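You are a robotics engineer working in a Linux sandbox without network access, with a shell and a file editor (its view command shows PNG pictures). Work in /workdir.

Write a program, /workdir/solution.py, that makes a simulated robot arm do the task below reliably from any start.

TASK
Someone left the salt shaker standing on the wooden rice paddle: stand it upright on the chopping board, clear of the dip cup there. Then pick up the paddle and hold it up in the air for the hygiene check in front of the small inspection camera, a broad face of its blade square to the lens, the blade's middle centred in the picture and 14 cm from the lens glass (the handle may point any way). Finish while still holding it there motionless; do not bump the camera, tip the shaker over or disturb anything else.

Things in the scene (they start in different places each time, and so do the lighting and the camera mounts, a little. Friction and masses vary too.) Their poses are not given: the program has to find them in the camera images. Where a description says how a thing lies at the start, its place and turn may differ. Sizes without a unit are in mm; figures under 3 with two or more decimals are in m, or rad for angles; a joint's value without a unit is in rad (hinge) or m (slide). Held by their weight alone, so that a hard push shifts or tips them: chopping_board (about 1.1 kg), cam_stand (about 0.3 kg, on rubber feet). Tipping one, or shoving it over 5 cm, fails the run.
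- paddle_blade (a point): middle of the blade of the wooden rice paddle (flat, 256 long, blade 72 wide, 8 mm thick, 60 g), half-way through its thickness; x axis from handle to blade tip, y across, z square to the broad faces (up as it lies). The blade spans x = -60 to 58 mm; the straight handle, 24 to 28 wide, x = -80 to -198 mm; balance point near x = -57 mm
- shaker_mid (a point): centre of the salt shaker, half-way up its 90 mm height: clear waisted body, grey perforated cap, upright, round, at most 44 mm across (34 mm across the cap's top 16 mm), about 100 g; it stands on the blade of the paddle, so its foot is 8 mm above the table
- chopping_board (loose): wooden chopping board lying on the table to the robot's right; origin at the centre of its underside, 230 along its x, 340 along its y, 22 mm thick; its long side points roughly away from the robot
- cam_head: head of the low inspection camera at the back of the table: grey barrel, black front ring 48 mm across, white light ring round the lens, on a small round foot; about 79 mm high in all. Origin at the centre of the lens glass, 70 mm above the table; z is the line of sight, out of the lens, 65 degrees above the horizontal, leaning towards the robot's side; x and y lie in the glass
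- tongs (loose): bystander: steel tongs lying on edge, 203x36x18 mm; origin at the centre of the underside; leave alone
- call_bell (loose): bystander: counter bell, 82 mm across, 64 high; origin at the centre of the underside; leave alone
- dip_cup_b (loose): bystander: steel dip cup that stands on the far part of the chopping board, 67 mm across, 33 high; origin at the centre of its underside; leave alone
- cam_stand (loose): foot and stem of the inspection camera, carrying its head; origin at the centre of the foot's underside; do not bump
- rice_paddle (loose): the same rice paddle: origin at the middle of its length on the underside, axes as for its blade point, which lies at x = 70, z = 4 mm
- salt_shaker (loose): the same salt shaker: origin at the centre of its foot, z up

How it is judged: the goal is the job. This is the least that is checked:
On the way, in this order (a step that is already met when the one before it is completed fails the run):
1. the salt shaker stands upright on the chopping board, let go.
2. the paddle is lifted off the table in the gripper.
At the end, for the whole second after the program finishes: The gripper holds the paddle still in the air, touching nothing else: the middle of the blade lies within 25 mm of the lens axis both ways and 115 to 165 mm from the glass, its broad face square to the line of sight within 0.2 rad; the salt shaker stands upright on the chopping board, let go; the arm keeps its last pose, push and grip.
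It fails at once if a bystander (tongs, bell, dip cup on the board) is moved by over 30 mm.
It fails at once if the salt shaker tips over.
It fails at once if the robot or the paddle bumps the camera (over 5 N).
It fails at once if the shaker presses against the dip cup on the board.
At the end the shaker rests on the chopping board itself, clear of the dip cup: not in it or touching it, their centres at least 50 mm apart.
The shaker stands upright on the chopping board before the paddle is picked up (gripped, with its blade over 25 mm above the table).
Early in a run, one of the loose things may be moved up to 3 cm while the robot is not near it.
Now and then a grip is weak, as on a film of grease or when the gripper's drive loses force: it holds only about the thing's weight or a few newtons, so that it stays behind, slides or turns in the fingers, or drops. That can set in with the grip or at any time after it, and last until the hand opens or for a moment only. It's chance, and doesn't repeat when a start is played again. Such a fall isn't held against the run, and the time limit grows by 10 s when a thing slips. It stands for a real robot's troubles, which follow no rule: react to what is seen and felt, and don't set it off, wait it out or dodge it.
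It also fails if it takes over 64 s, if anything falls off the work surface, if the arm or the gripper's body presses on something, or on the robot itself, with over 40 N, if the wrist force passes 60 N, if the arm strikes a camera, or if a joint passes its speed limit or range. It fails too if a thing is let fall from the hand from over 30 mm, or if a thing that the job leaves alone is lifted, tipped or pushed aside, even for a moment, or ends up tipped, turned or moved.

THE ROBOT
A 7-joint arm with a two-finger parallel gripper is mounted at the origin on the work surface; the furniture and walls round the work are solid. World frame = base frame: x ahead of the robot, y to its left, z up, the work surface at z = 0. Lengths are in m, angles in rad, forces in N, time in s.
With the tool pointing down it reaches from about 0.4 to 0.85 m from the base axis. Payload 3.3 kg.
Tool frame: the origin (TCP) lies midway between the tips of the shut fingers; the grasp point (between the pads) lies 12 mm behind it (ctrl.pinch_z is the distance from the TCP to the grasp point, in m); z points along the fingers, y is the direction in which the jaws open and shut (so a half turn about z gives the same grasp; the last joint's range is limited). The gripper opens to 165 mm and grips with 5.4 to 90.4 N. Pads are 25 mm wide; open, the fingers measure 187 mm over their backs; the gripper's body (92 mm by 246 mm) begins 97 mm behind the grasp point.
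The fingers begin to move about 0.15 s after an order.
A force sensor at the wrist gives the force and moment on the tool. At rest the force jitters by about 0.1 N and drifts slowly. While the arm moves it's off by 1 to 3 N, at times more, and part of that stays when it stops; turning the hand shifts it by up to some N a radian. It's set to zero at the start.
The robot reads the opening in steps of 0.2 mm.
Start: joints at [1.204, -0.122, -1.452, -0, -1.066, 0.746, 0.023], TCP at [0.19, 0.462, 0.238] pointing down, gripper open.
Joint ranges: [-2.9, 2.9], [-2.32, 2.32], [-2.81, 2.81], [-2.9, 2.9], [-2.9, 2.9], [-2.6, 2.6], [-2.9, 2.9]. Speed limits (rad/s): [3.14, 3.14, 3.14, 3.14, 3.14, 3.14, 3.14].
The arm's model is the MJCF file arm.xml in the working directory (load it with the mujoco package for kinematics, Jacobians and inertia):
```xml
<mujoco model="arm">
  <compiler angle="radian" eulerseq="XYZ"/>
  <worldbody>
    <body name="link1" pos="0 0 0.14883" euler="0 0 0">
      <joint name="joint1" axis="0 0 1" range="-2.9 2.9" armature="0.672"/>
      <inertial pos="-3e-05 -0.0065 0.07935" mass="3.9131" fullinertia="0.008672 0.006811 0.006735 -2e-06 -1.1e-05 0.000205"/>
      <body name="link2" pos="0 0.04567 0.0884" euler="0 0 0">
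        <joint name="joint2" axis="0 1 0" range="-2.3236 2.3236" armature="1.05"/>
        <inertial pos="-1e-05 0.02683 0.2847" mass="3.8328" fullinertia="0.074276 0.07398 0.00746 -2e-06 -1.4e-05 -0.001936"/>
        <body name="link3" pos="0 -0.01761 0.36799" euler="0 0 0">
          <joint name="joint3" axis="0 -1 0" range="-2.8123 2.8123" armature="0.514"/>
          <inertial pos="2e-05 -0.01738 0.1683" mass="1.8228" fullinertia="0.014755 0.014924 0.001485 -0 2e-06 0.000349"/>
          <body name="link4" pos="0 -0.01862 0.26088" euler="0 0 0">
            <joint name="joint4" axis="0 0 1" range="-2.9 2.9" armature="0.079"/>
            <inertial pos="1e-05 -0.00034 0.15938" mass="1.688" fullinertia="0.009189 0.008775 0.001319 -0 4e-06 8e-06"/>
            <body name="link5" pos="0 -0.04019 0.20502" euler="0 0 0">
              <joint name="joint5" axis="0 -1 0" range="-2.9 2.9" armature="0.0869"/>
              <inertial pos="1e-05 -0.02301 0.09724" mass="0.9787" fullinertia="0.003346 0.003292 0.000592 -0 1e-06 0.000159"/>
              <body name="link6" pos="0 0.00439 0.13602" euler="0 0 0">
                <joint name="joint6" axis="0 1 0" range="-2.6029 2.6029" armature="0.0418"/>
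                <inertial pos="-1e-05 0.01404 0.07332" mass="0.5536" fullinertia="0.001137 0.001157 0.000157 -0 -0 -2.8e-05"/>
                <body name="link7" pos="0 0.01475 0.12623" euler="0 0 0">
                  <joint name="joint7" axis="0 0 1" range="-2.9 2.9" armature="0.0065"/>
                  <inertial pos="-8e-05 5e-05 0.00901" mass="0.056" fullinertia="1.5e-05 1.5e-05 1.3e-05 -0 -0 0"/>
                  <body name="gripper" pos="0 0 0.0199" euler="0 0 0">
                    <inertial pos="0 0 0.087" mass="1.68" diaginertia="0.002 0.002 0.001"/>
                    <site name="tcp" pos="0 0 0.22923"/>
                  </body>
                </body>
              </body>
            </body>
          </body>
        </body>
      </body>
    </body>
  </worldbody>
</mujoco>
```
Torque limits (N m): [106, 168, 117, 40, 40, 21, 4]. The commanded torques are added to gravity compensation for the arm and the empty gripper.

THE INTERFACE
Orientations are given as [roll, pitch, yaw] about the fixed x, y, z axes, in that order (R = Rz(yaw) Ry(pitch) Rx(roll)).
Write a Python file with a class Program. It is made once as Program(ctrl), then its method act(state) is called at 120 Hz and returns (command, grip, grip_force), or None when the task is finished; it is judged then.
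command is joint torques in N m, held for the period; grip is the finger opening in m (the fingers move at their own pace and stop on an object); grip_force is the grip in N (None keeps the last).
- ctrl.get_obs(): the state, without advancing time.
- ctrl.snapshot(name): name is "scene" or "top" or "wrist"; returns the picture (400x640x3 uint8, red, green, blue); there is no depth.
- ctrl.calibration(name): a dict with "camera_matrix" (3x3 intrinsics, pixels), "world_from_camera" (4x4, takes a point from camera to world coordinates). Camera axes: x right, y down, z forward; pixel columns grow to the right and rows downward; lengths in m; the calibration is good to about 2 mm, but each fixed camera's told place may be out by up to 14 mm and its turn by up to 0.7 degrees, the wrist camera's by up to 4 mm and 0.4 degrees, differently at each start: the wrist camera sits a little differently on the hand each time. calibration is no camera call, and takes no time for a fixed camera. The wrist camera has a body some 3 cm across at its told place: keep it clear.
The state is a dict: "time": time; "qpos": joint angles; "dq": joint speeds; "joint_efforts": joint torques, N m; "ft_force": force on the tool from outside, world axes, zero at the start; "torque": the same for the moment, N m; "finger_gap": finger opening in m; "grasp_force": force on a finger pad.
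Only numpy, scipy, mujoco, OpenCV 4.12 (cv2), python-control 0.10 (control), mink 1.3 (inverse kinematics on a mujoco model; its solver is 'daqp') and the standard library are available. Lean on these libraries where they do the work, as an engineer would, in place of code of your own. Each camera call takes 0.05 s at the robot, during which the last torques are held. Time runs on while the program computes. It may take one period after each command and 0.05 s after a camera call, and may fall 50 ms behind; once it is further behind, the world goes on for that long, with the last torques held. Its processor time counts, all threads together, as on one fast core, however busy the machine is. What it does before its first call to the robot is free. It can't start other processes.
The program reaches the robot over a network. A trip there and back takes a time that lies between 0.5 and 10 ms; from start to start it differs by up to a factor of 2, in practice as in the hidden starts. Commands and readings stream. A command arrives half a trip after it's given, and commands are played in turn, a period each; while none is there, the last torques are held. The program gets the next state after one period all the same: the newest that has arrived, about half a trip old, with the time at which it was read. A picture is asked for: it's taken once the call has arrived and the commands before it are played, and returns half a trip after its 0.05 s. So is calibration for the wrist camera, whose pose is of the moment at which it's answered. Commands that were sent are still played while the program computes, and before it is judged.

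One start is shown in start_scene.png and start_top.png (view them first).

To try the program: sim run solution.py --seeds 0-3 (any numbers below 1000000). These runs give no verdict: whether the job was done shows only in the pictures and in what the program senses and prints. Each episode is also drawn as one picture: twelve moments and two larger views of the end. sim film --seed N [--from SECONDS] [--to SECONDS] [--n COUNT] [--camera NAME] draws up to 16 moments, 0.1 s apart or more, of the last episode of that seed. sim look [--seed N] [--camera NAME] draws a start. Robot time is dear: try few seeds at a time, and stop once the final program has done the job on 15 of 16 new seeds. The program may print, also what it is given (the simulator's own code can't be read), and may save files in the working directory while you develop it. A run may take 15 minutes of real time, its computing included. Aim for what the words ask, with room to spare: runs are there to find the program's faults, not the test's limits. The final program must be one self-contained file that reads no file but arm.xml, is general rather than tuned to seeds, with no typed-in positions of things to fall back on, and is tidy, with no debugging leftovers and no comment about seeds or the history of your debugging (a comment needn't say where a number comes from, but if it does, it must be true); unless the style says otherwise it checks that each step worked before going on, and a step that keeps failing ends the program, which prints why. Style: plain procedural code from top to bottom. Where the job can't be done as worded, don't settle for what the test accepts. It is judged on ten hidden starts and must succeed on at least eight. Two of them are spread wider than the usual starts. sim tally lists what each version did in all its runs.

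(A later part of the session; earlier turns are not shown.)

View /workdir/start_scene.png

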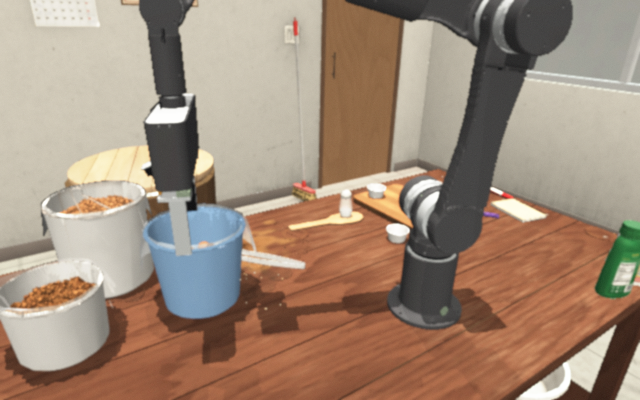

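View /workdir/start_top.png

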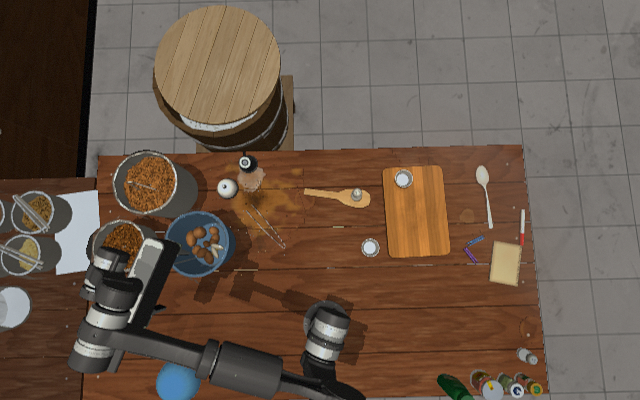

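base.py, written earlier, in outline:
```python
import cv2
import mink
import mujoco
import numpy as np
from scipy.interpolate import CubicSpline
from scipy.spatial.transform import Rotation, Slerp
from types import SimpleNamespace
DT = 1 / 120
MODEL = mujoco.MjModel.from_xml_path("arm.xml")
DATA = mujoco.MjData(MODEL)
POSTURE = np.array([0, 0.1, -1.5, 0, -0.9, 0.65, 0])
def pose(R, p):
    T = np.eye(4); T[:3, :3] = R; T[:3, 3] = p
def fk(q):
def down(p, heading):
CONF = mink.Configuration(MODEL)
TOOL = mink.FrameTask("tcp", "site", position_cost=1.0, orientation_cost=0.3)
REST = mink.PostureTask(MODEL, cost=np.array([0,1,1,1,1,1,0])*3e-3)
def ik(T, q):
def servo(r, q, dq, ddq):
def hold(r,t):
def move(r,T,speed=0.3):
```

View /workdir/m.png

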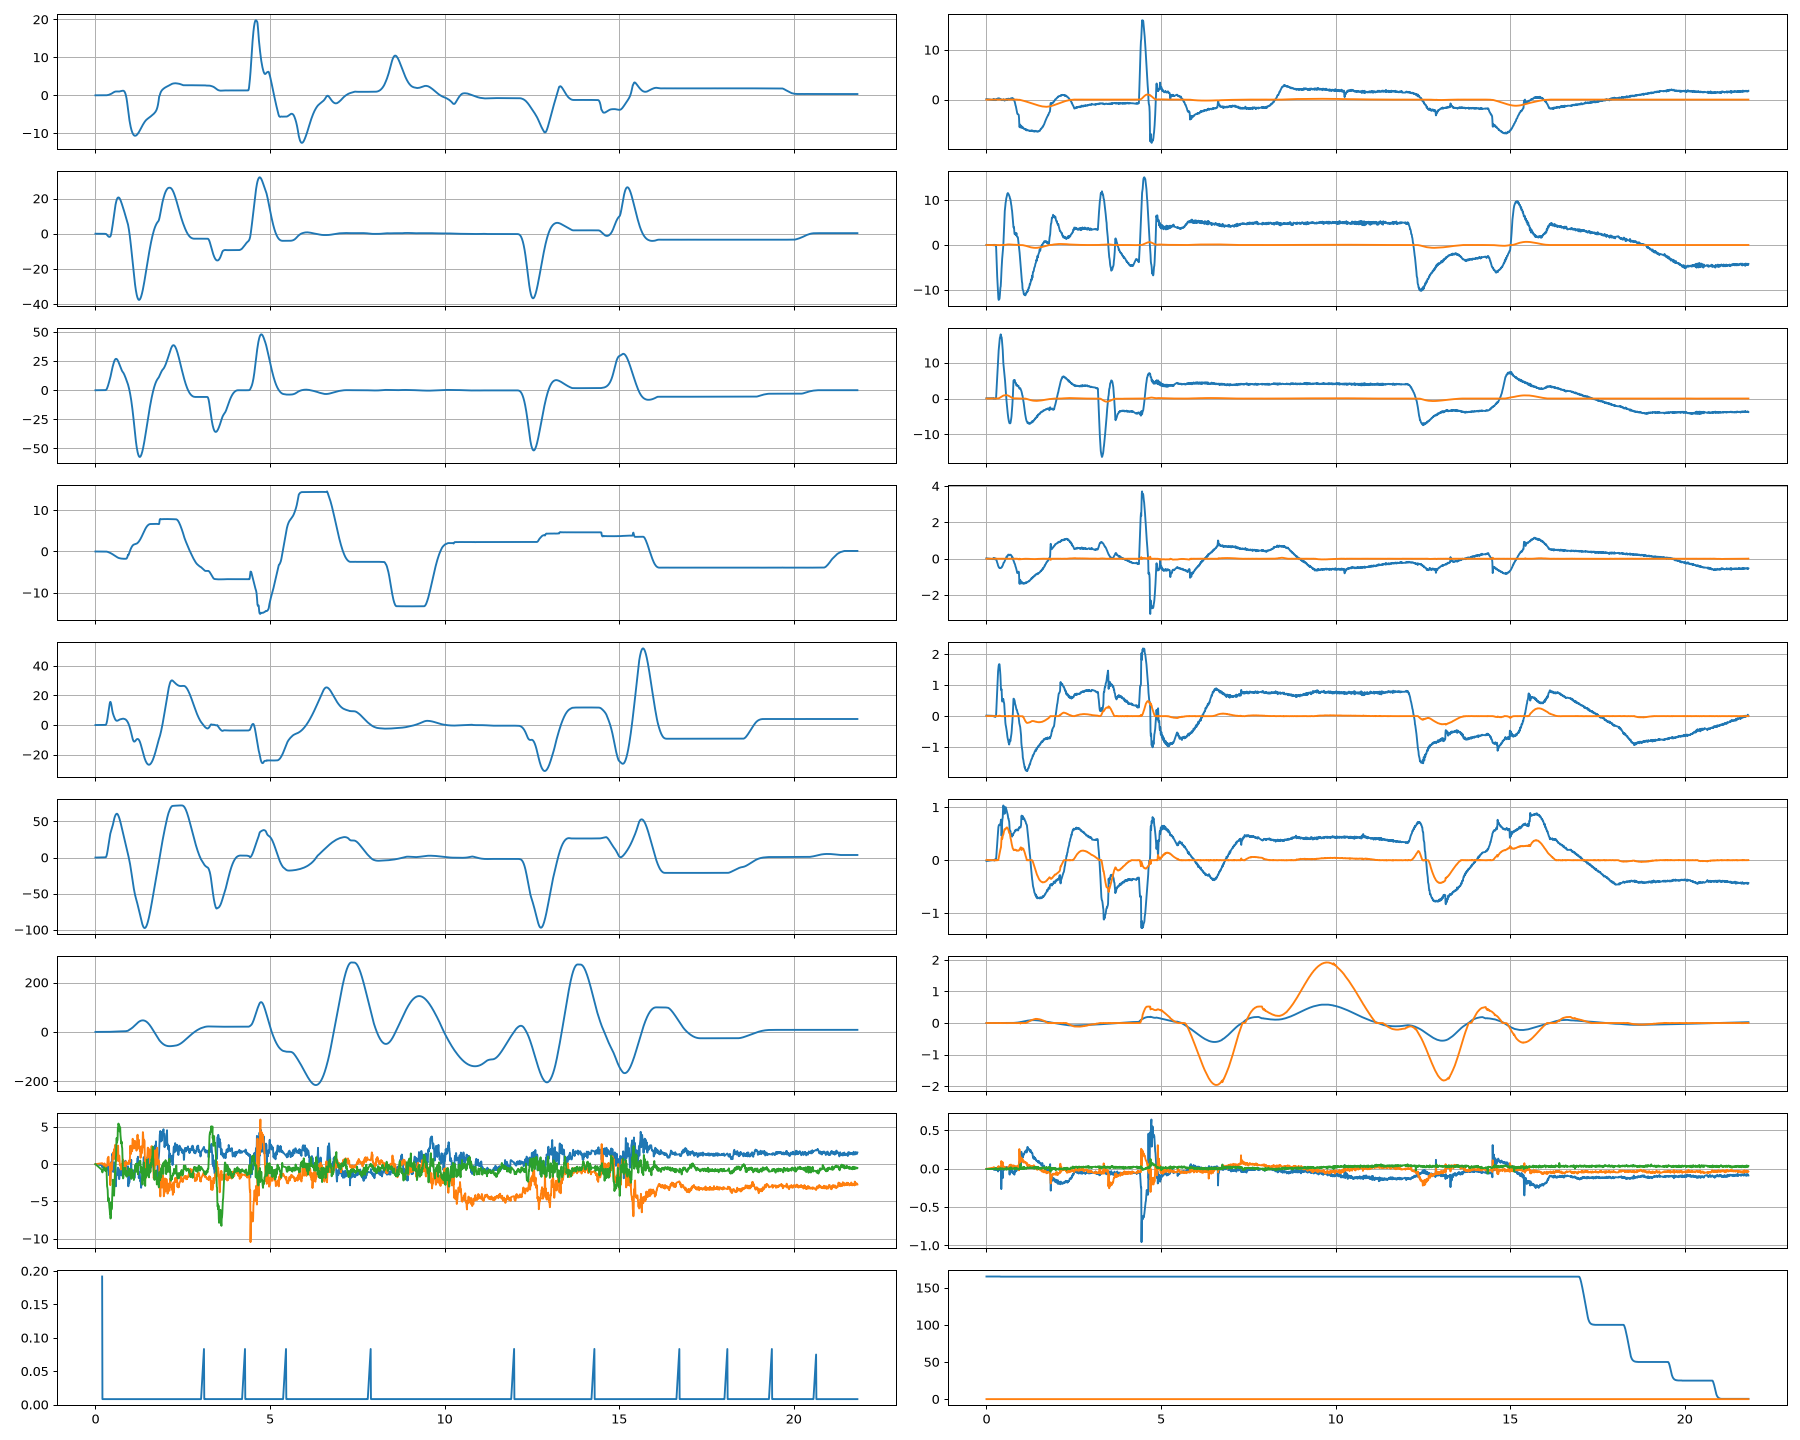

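```bash
cd /workdir; cat > ident.py <<'E'
from base import *
import pickle,sys
from scipy.signal import savgol_filter as sg
np.set_printoptions(precision=3,suppress=True,linewidth=150)
L=pickle.load(open(sys.argv[1],'rb'))[1]
t=L[:,0];q,dq,qa,dqa,tau=[L[:,1+7*i:8+7*i] for i in range(5)]
acc=sg(dqa,7,2,deriv=1,delta=DT,axis=0); 
ID=[];G=[]
for i in range(len(t)):
    DATA.qpos[:]=qa[i];DATA.qvel[:]=0;DATA.qacc[:]=0;mujoco.mj_inverse(MODEL,DATA);g=DATA.qfrc_inverse.copy()
    DATA.qvel[:]=dqa[i];DATA.qacc[:]=acc[i];mujoco.mj_inverse(MODEL,DATA);ID.append(DATA.qfrc_inverse-g);G.append(g)
ID=np.array(ID);G=np.array(G)
ts=sg(tau,7,2,axis=0)
for j in range(7):
    best=[]
    for d in np.arange(0,6,.5):
        y=np.interp(np.arange(len(t))-d,np.arange(len(t)),ts[:,j]); m=np.abs(dqa[:,j])>.02
        A=np.c_[ID[:,j],np.sign(dqa[:,j]),dqa[:,j],np.ones(len(t))][m]
        c=np.linalg.lstsq(A,y[m],rcond=None)[0]; best.append((np.std(A@c-y[m]),d,c))
    print(j,min(best,key=lambda b:b[0]),np.abs(G[:,j]).mean())
print('noise',qa[-60:].std(0)*1e3,dqa[-60:].std(0))
import matplotlib; matplotlib.use('Agg'); import matplotlib.pyplot as P
f,a=P.subplots(2,4,figsize=(20,10))
for j in range(7): a.flat[j].scatter(dqa[3:,j],ts[:-3,j]-ID[3:,j],c=np.abs(G[3:,j]),s=4);a.flat[j].grid()
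P.tight_layout();P.savefig('m.png',dpi=80)
E
python ident.py data/p1.pkl
```

View /workdir/m.png

```text
0 (np.float64(0.34973854646781), np.float64(2.0), array([1.095, 1.802, 1.845, 0.02 ])) 0.0
1 (np.float64(0.5026069441473734), np.float64(2.0), array([1.025, 4.308, 1.625, 0.117])) 25.02705667494647
2 (np.float64(0.2260725333413253), np.float64(1.5), array([1.065, 4.012, 1.365, 0.008])) 26.882879807321928
3 (np.float64(0.12568013020995558), np.float64(2.5), array([ 1.04 ,  0.679, -3.52 , -0.004])) 1.051911444913298
4 (np.float64(0.07217971080326697), np.float64(2.5), array([1.031, 0.748, 0.879, 0.004])) 2.74468799285986
5 (np.float64(0.04546562095599755), np.float64(2.5), array([ 0.992,  0.411,  0.607, -0.004])) 0.05255435298215401
6 (np.float64(0.006093474083847898), np.float64(2.0), array([1.861, 0.043, 0.279, 0.001])) 4.092305193838038e-07
noise [0.002 0.003 0.002 0.075 0.003 0.007 0.002] [0.002 0.001 0.002 0.002 0.002 0.001 0.002]
```

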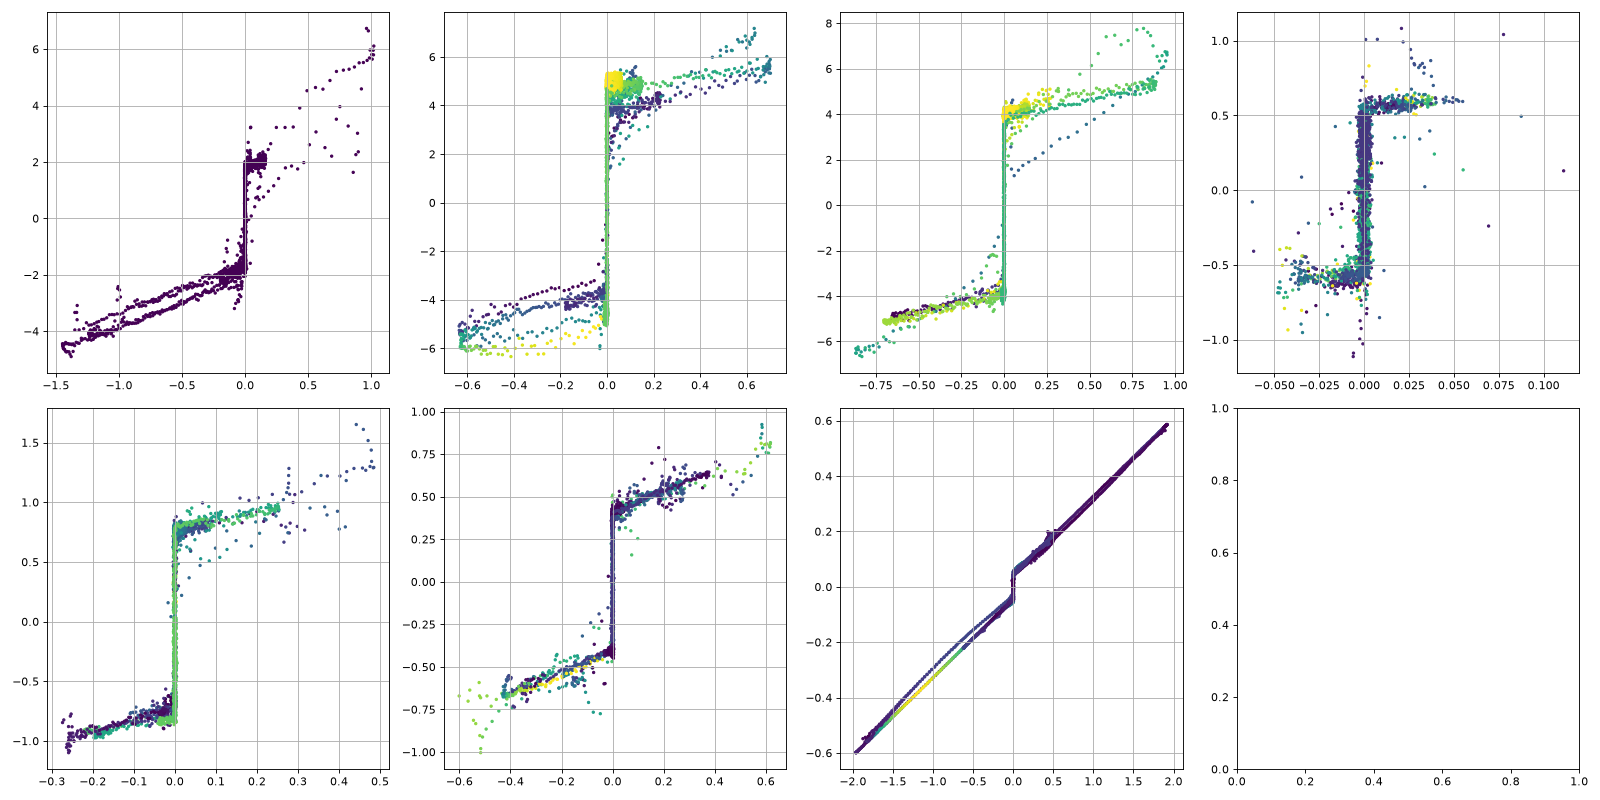

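```bash
cd /workdir; cat >> ident.py <<'E'
cuts=np.r_[0,np.where(np.diff(t)>.02)[0]+1,len(t)]
for a_,b_ in zip(cuts[:-1],cuts[1:]):
    out=[]
    for j in (0,1,2):
        best=[]
        m=(np.abs(dqa[:,j])>.02)&(np.arange(len(t))>a_+8)&(np.arange(len(t))<b_-4)
        if m.sum()<20: continue
        for d in np.arange(0,8,.25):
            y=np.interp(np.arange(len(t))-d,np.arange(len(t)),ts[:,j])
            A=np.c_[ID[:,j],np.sign(dqa[:,j]),dqa[:,j],np.sign(dqa[:,j])*np.abs(G[:,j])][m]
            c=np.linalg.lstsq(A,y[m],rcond=None)[0]; best.append((round(float(np.std(A@c-y[m])),3),float(d)))
        out.append(min(best))
    print(round(t[a_],2),out)
for j in (1,2,4):
    m=np.abs(dqa[:,j])>.02;y=np.roll(ts[:,j],2)
    A=np.c_[ID[:,j],np.sign(dqa[:,j]),dqa[:,j],np.sign(dqa[:,j])*np.abs(G[:,j])][m]
    print(j,np.linalg.lstsq(A,y[m],rcond=None)[0])
E
python ident.py data/p1.pkl | tail -15
```

```text
0.0 []
0.19 [(0.269, 3.0), (0.275, 2.0), (0.204, 1.75)]
3.11 [(0.168, 1.25), (0.227, 1.75)]
4.28 [(0.783, 2.0), (0.303, 1.75), (0.247, 2.25)]
5.46 [(0.222, 3.0), (0.058, 2.5), (0.057, 2.25)]
7.88 [(0.139, 2.75), (0.055, 2.5), (0.039, 2.5)]
11.99 [(0.227, 3.25), (0.114, 1.0), (0.106, 1.25)]
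14.29 [(0.279, 3.0), (0.157, 2.0), (0.127, 1.5)]
16.73 []
18.1 []
19.38 []
20.64 []
1 [1.028 2.562 2.044 0.074]
2 [1.065 0.886 1.7   0.114]
4 [1.035 0.613 0.821 0.052]
```

```bash
cd /workdir; cat > pl2.py <<'E'
import pickle,sys,numpy as np,matplotlib; matplotlib.use('Agg'); import matplotlib.pyplot as P
L=pickle.load(open(sys.argv[1],'rb'))[1]
L=L[(L[:,0]>float(sys.argv[2]))&(L[:,0]<float(sys.argv[3]))]
t=L[:,0];q,dq,qa,dqa,tau=[L[:,1+7*i:8+7*i] for i in range(5)]
f,a=P.subplots(8,2,figsize=(20,16),sharex=True)
for j in range(7):
    a[j,0].plot(t,dq[:,j],t,dqa[:,j],'.-');a[j,0].grid();a[j,1].plot(t,tau[:,j],'.-');a[j,1].grid()
a[7,0].plot(t,L[:,36:39]);a[7,1].plot(t,L[:,39:42])
P.tight_layout();P.savefig('m.png',dpi=90)
E
python pl2.py data/p1.pkl 14.2 17.6
```

View /workdir/m.png

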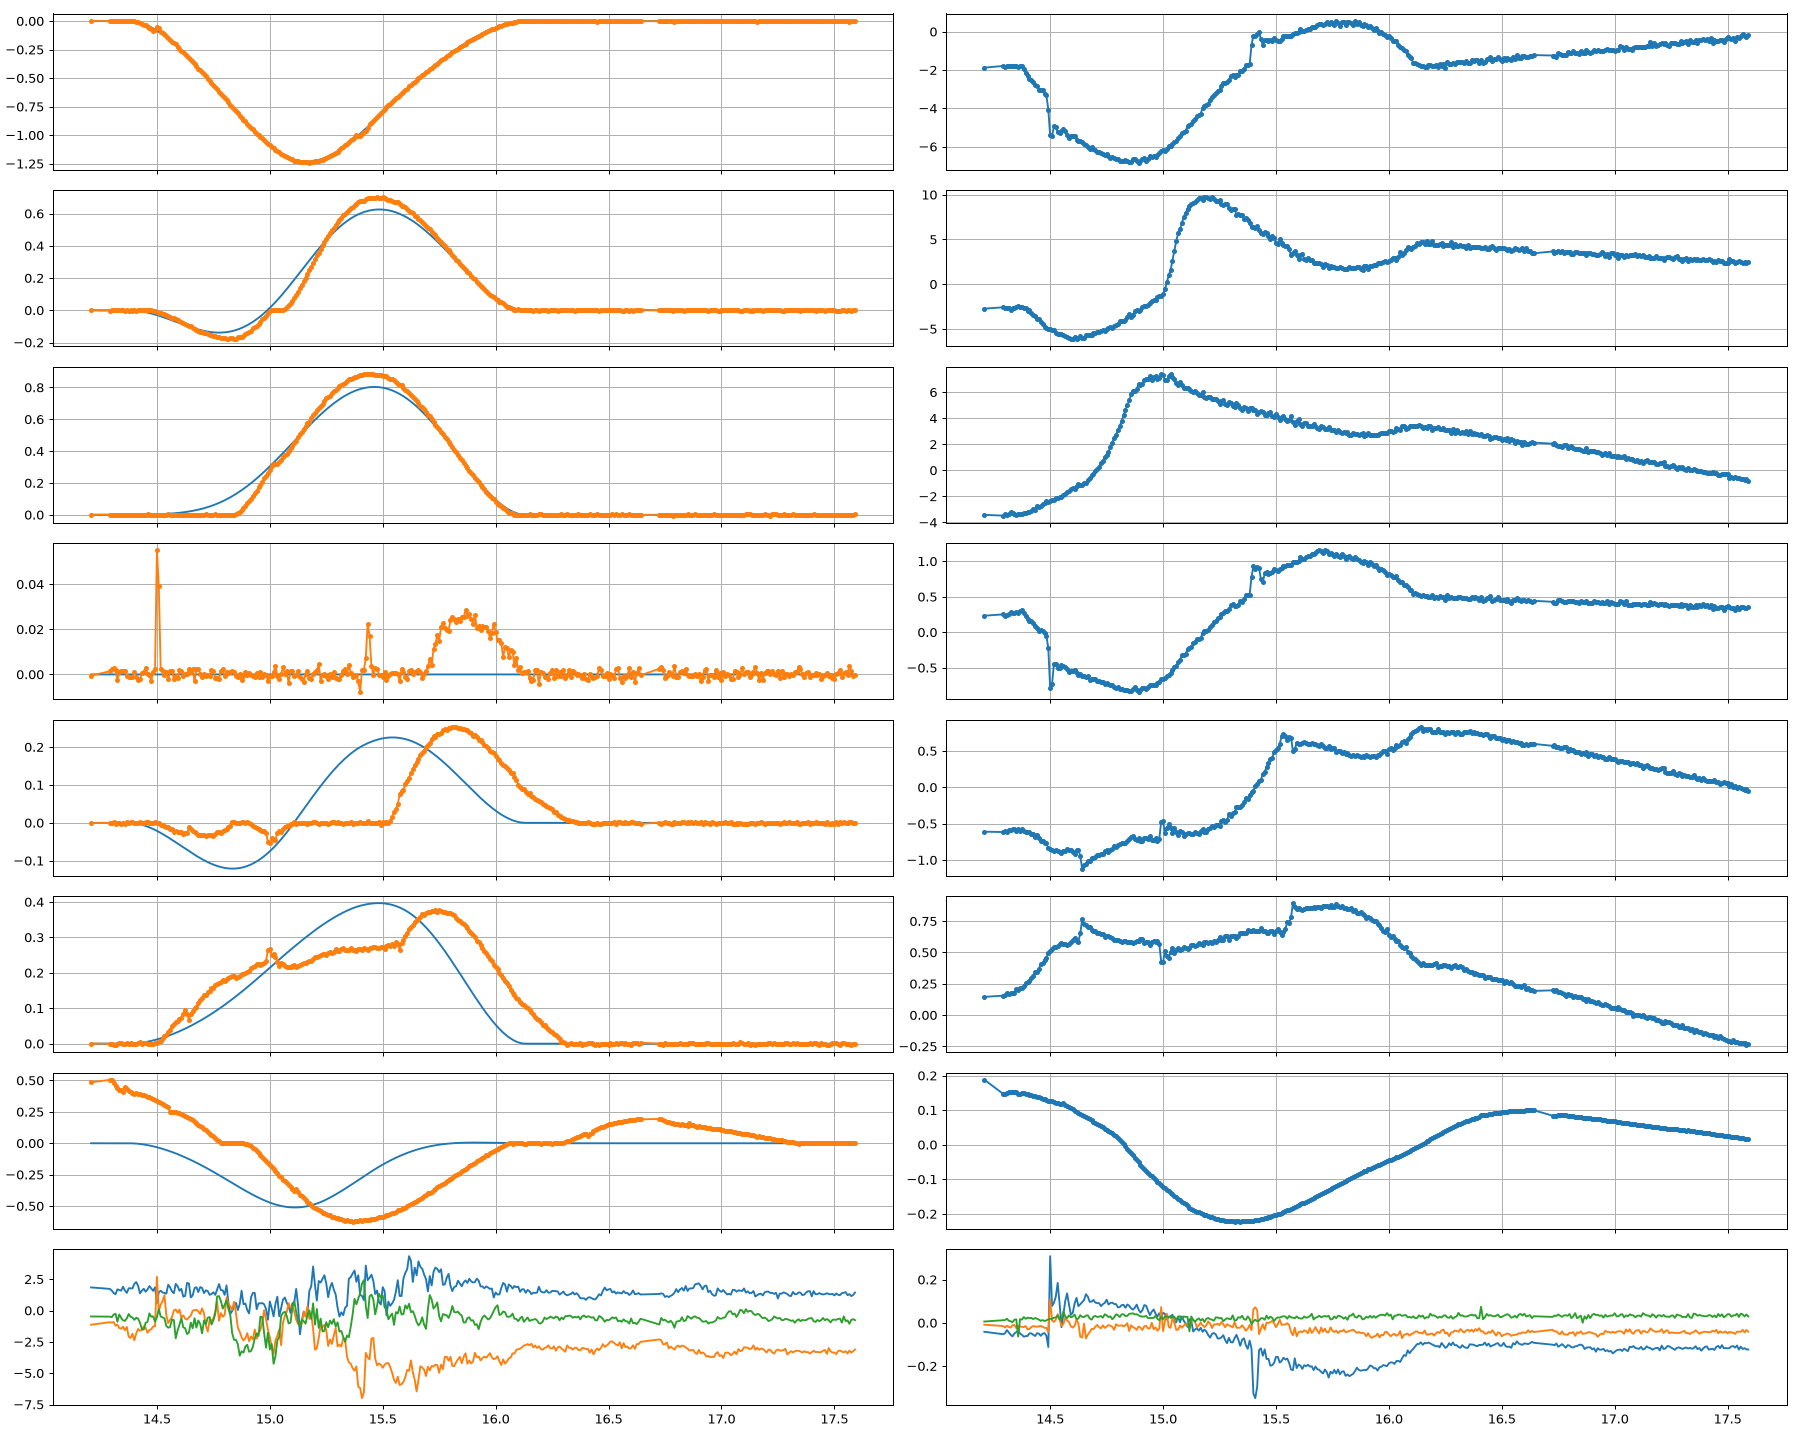

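```bash
cd /workdir; python - <<'E'
from base import *
import pickle
np.set_printoptions(precision=4,suppress=True,linewidth=150)
sh,L=pickle.load(open('data/p1.pkl','rb'))
for n,im,c,q in sh:
    if n=='wrist':
        X=np.linalg.inv(fk(q))@c['world_from_camera']; print(X[:3,3],Rotation.from_matrix(X[:3,:3]).as_rotvec())
def crop(i,x,y,w=70): return cv2.resize(cv2.getRectSubPix(sh[i][1],(2*w,2*w),(x,y))[...,::-1],(560,560),interpolation=cv2.INTER_CUBIC)
a=[crop(4,350,110),crop(5,510,160),crop(8,560,85),crop(4,200,65),crop(5,345,125),crop(7,325,95),crop(12,95,262),crop(1,345,205,30),crop(6,290,280)]
cv2.imwrite('m.png',np.vstack([np.hstack(a[i:i+3]) for i in (0,3,6)]))
E
mkdir -p tops; for s in $(seq 0 35); do p=$(sim look --seed $s --camera top | sed 's/picture: //'); cp $p tops/$s.png; done
python -c "
import cv2,numpy as np
ims=[cv2.imread(f'tops/{i}.png')[120:290,170:490] for i in range(36)]
cv2.imwrite('m2.png',np.vstack([np.hstack(ims[i:i+6]) for i in range(0,36,6)]))"
```

View /workdir/m.png

View /workdir/m2.png

```text
[-0.0818  0.0143 -0.21  ] [-0.1979  0.1986 -1.5623]
[-0.0813  0.0147 -0.21  ] [-0.2007  0.2015 -1.5657]
[-0.0816  0.0143 -0.2109] [-0.1968  0.1974 -1.5624]
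[-0.0808  0.0127 -0.2096] [-0.1978  0.2063 -1.5585]
[-0.0823  0.0112 -0.2102] [-0.2024  0.1921 -1.5241]
[-0.0816  0.0154 -0.2101] [-0.1969  0.2004 -1.5762]
[-0.0822  0.0112 -0.2101] [-0.2006  0.194  -1.5256]
[-0.082   0.0131 -0.2101] [-0.199   0.1968 -1.548 ]
[-0.0818  0.0143 -0.2101] [-0.198   0.1986 -1.5623]
[-0.0818  0.0143 -0.2101] [-0.1979  0.1987 -1.5626]
[-0.0819  0.0143 -0.21  ] [-0.1975  0.1981 -1.5623]
[-0.0818  0.0143 -0.2101] [-0.198   0.1986 -1.5623]
```

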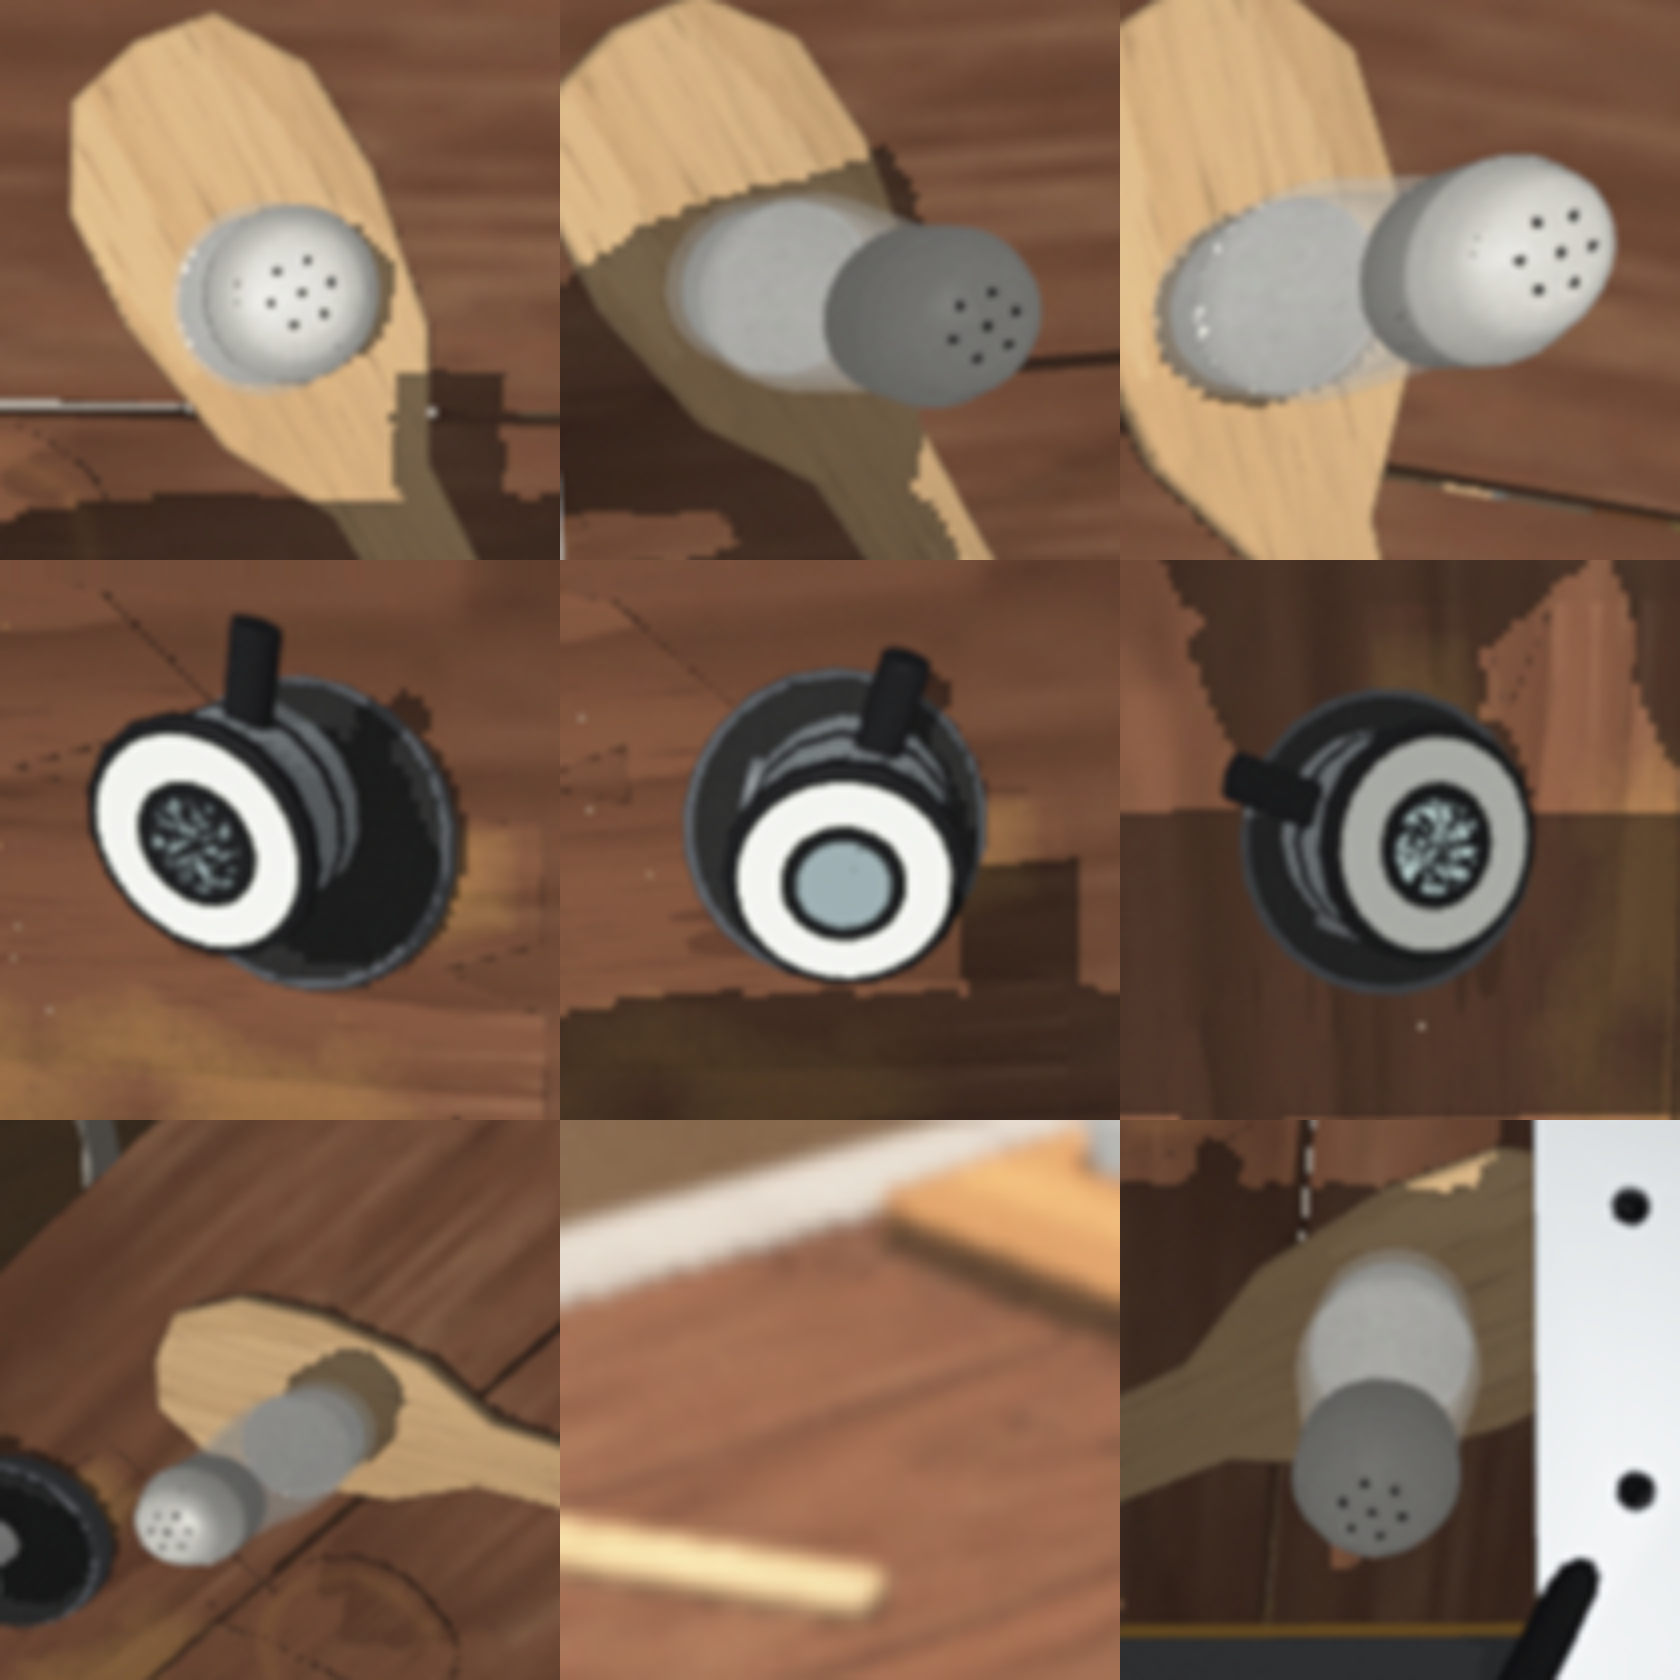

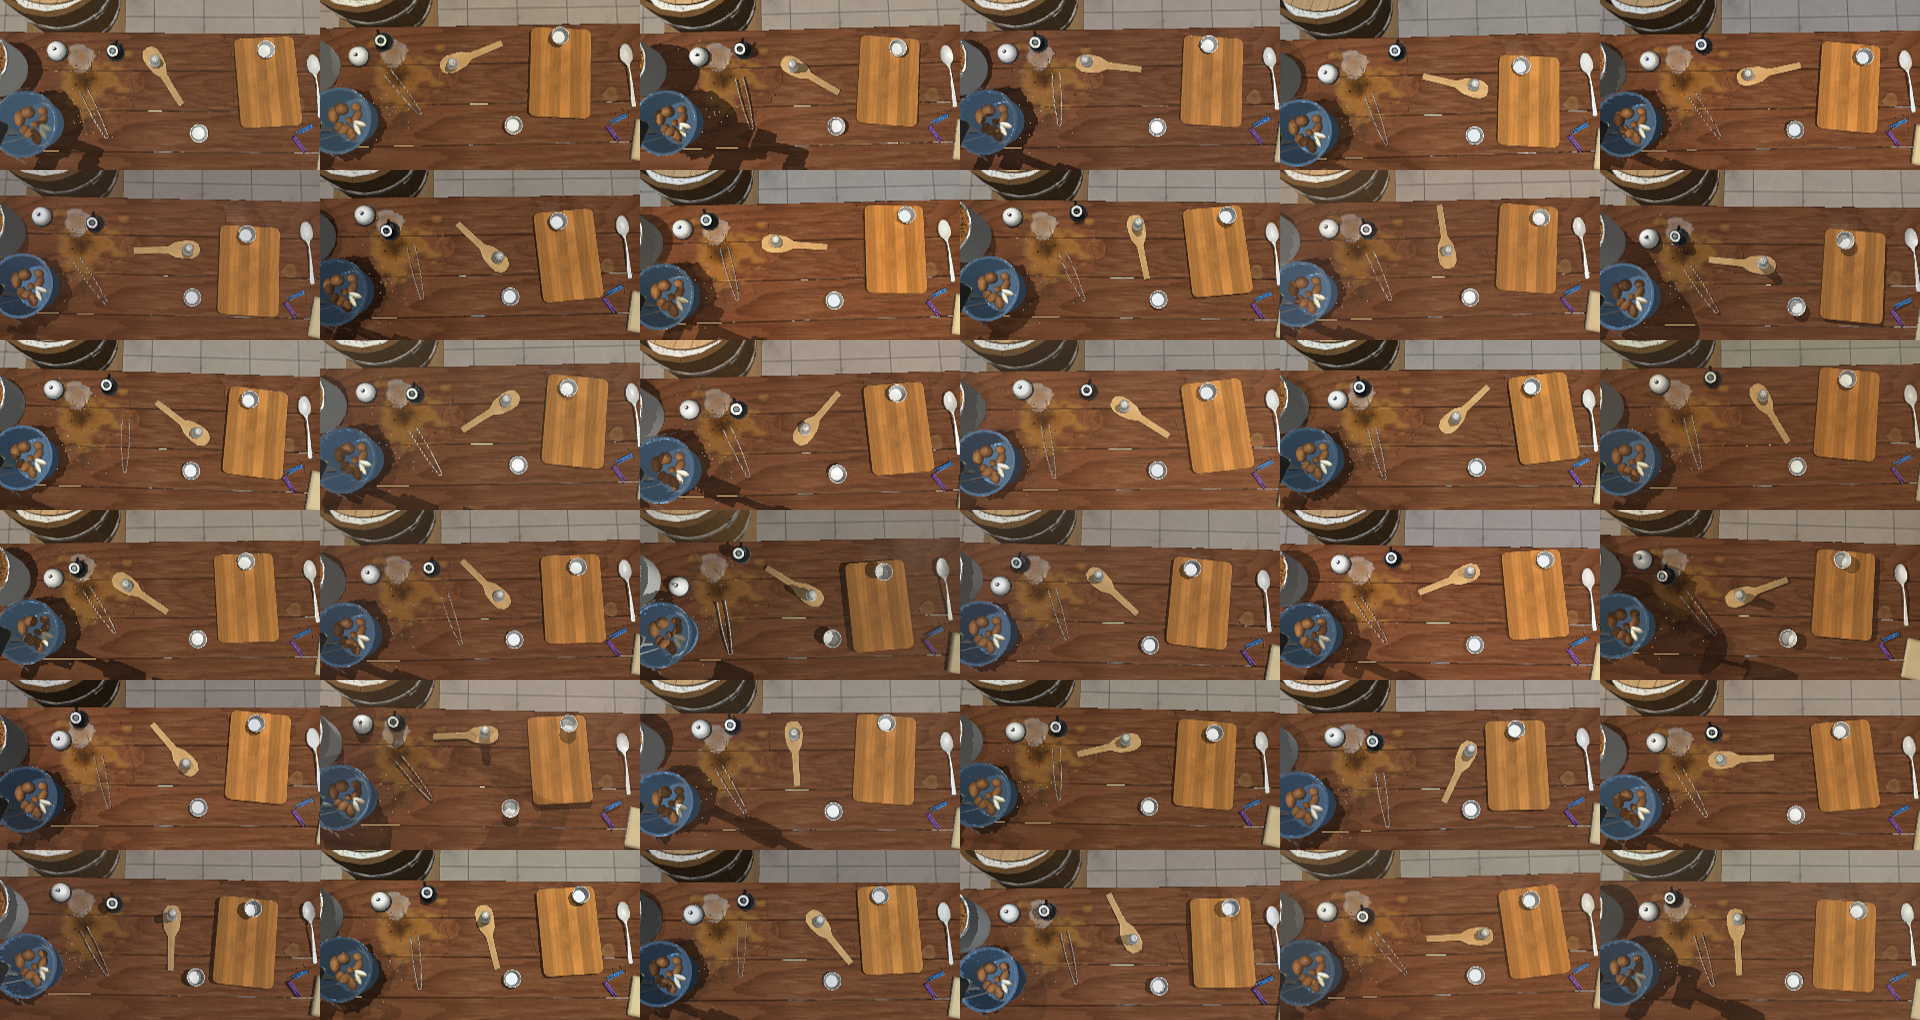

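```bash
cd /workdir; python - <<'E'
from base import *
import pickle
import matplotlib; matplotlib.use('Agg'); import matplotlib.pyplot as P
sh,L=pickle.load(open('data/p1.pkl','rb'))
def rect(i,x,y,a,z):
    n,im,c,q=sh[i]; K=c['camera_matrix']; W=np.linalg.inv(c['world_from_camera'])
    X,Y=np.meshgrid(np.arange(-.23,.09,.0005),np.arange(-.06,.06,.0005))
    p=np.stack([x+np.cos(a)*X-np.sin(a)*Y,y+np.sin(a)*X+np.cos(a)*Y,0*X+z,0*X+1],-1)@W[:3].T@K.T
    return cv2.remap(im,(p[...,0]/p[...,2]).astype('f4'),(p[...,1]/p[...,2]).astype('f4'),cv2.INTER_CUBIC)
f,a=P.subplots(3,2,figsize=(22,13))
for k,i in enumerate((8,4,3,12)):
    a.flat[k].imshow(rect(i,.535,-.002,.53,.008),extent=(-230,90,-60,60),origin='lower');a.flat[k].set_xticks(range(-220,90,20));a.flat[k].set_yticks(range(-60,60,10));a.flat[k].grid(alpha=.3)
a.flat[4].imshow(sh[1][1][130:230,300:480],interpolation='bicubic')
im=sh[5][1].astype(float); a.flat[5].imshow(im[...,1]/(im[...,0]+1),vmin=.5,vmax=1)
P.tight_layout();P.savefig('m.png',dpi=85)
E
```

View /workdir/m.png

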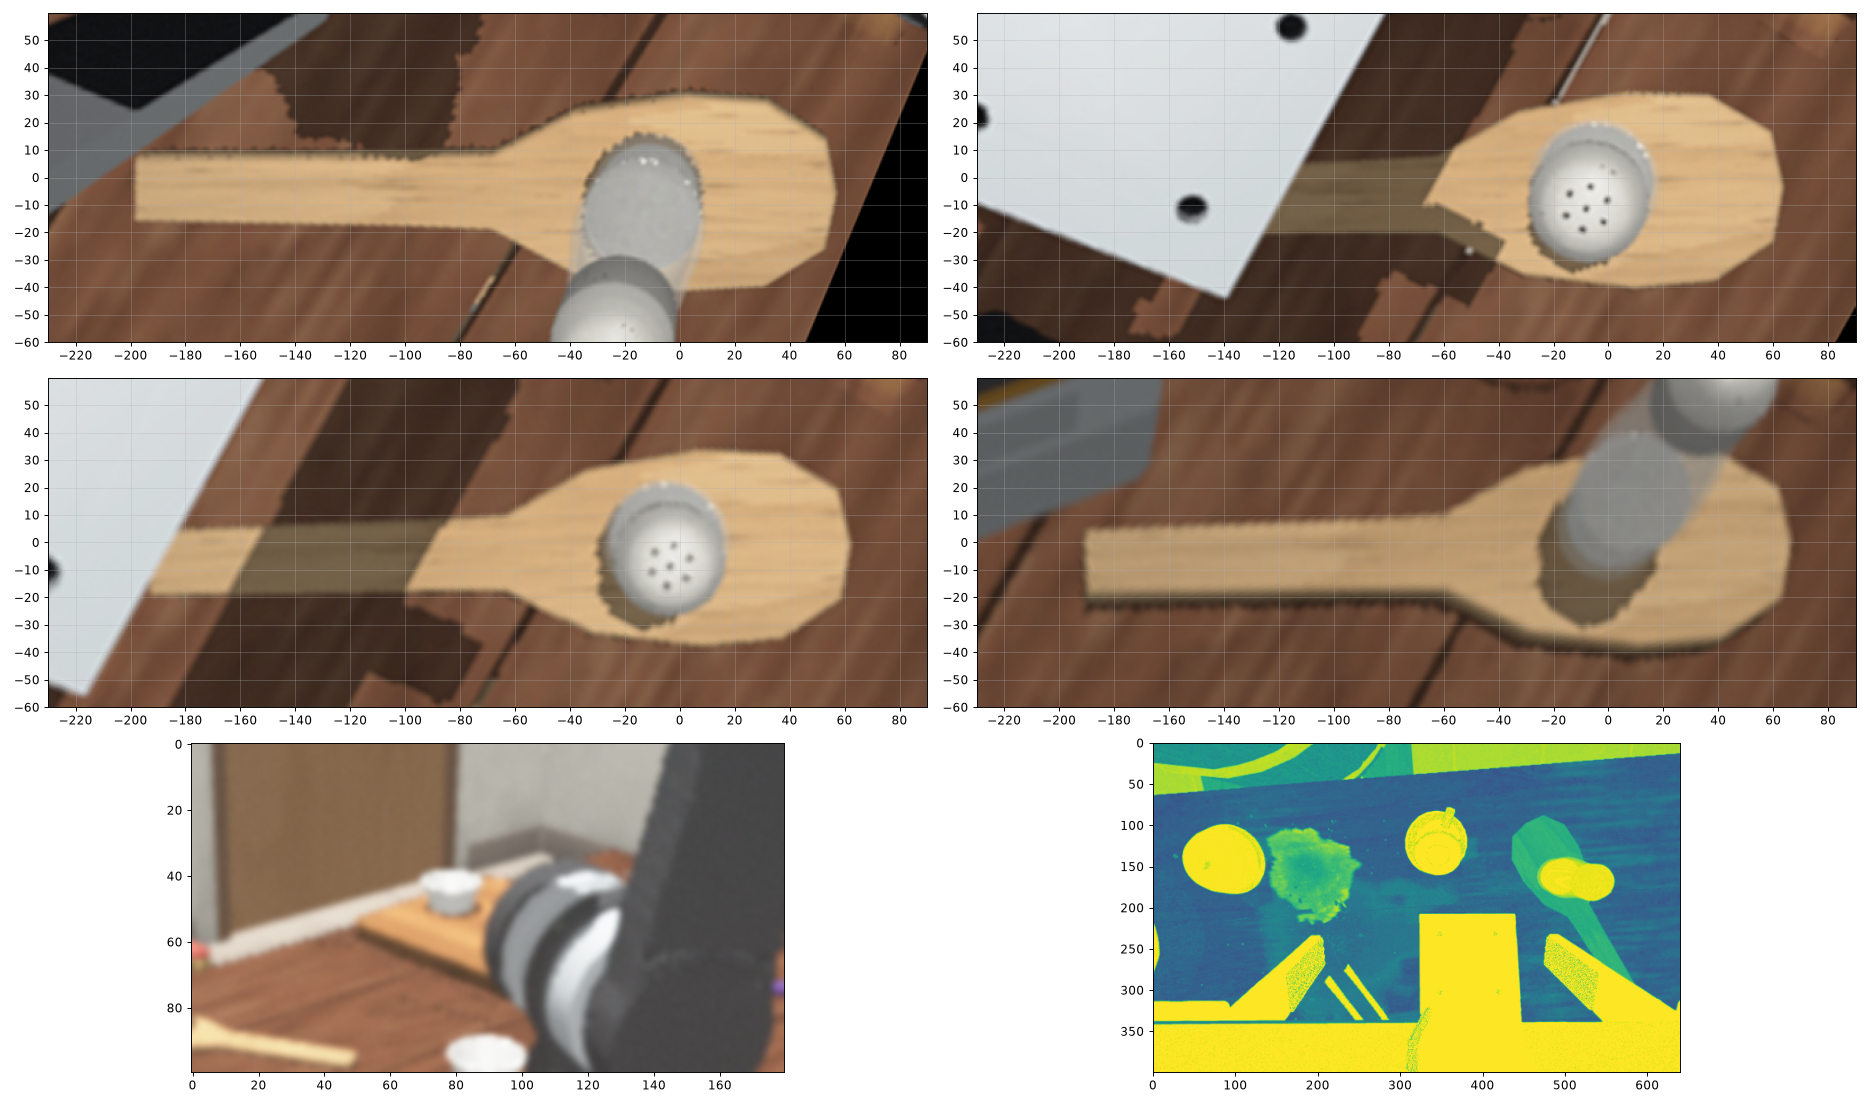

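```bash
cd /workdir; python - <<'E'
import pickle,cv2,numpy as np
import matplotlib; matplotlib.use('Agg'); import matplotlib.pyplot as P
sh,L=pickle.load(open('data/p1.pkl','rb'))
ims=[cv2.imread(f'tops/{i}.png')[120:290,170:490,::-1] for i in (0,8,17,20,23,25,32,10)]+[sh[0][1][120:290,170:490],sh[3][1][:205],sh[5][1][:205],sh[9][1][:205]]
f,a=P.subplots(3,4,figsize=(20,13))
for k,im in enumerate(ims):
    l=np.log(im.astype(float)+1); u=(l[...,1]-l[...,0]).ravel(); v=(l[...,2]-l[...,1]).ravel()
    a.flat[k].scatter(u[::3],v[::3],c=im.reshape(-1,3)[::3]/255,s=2); a.flat[k].set_xlim(-.8,.1);a.flat[k].set_ylim(-1,.15);a.flat[k].grid();a.flat[k].plot(np.median(u),np.median(v),'g+',ms=20)
P.tight_layout();P.savefig('m.png',dpi=85)
E
```

View /workdir/m.png

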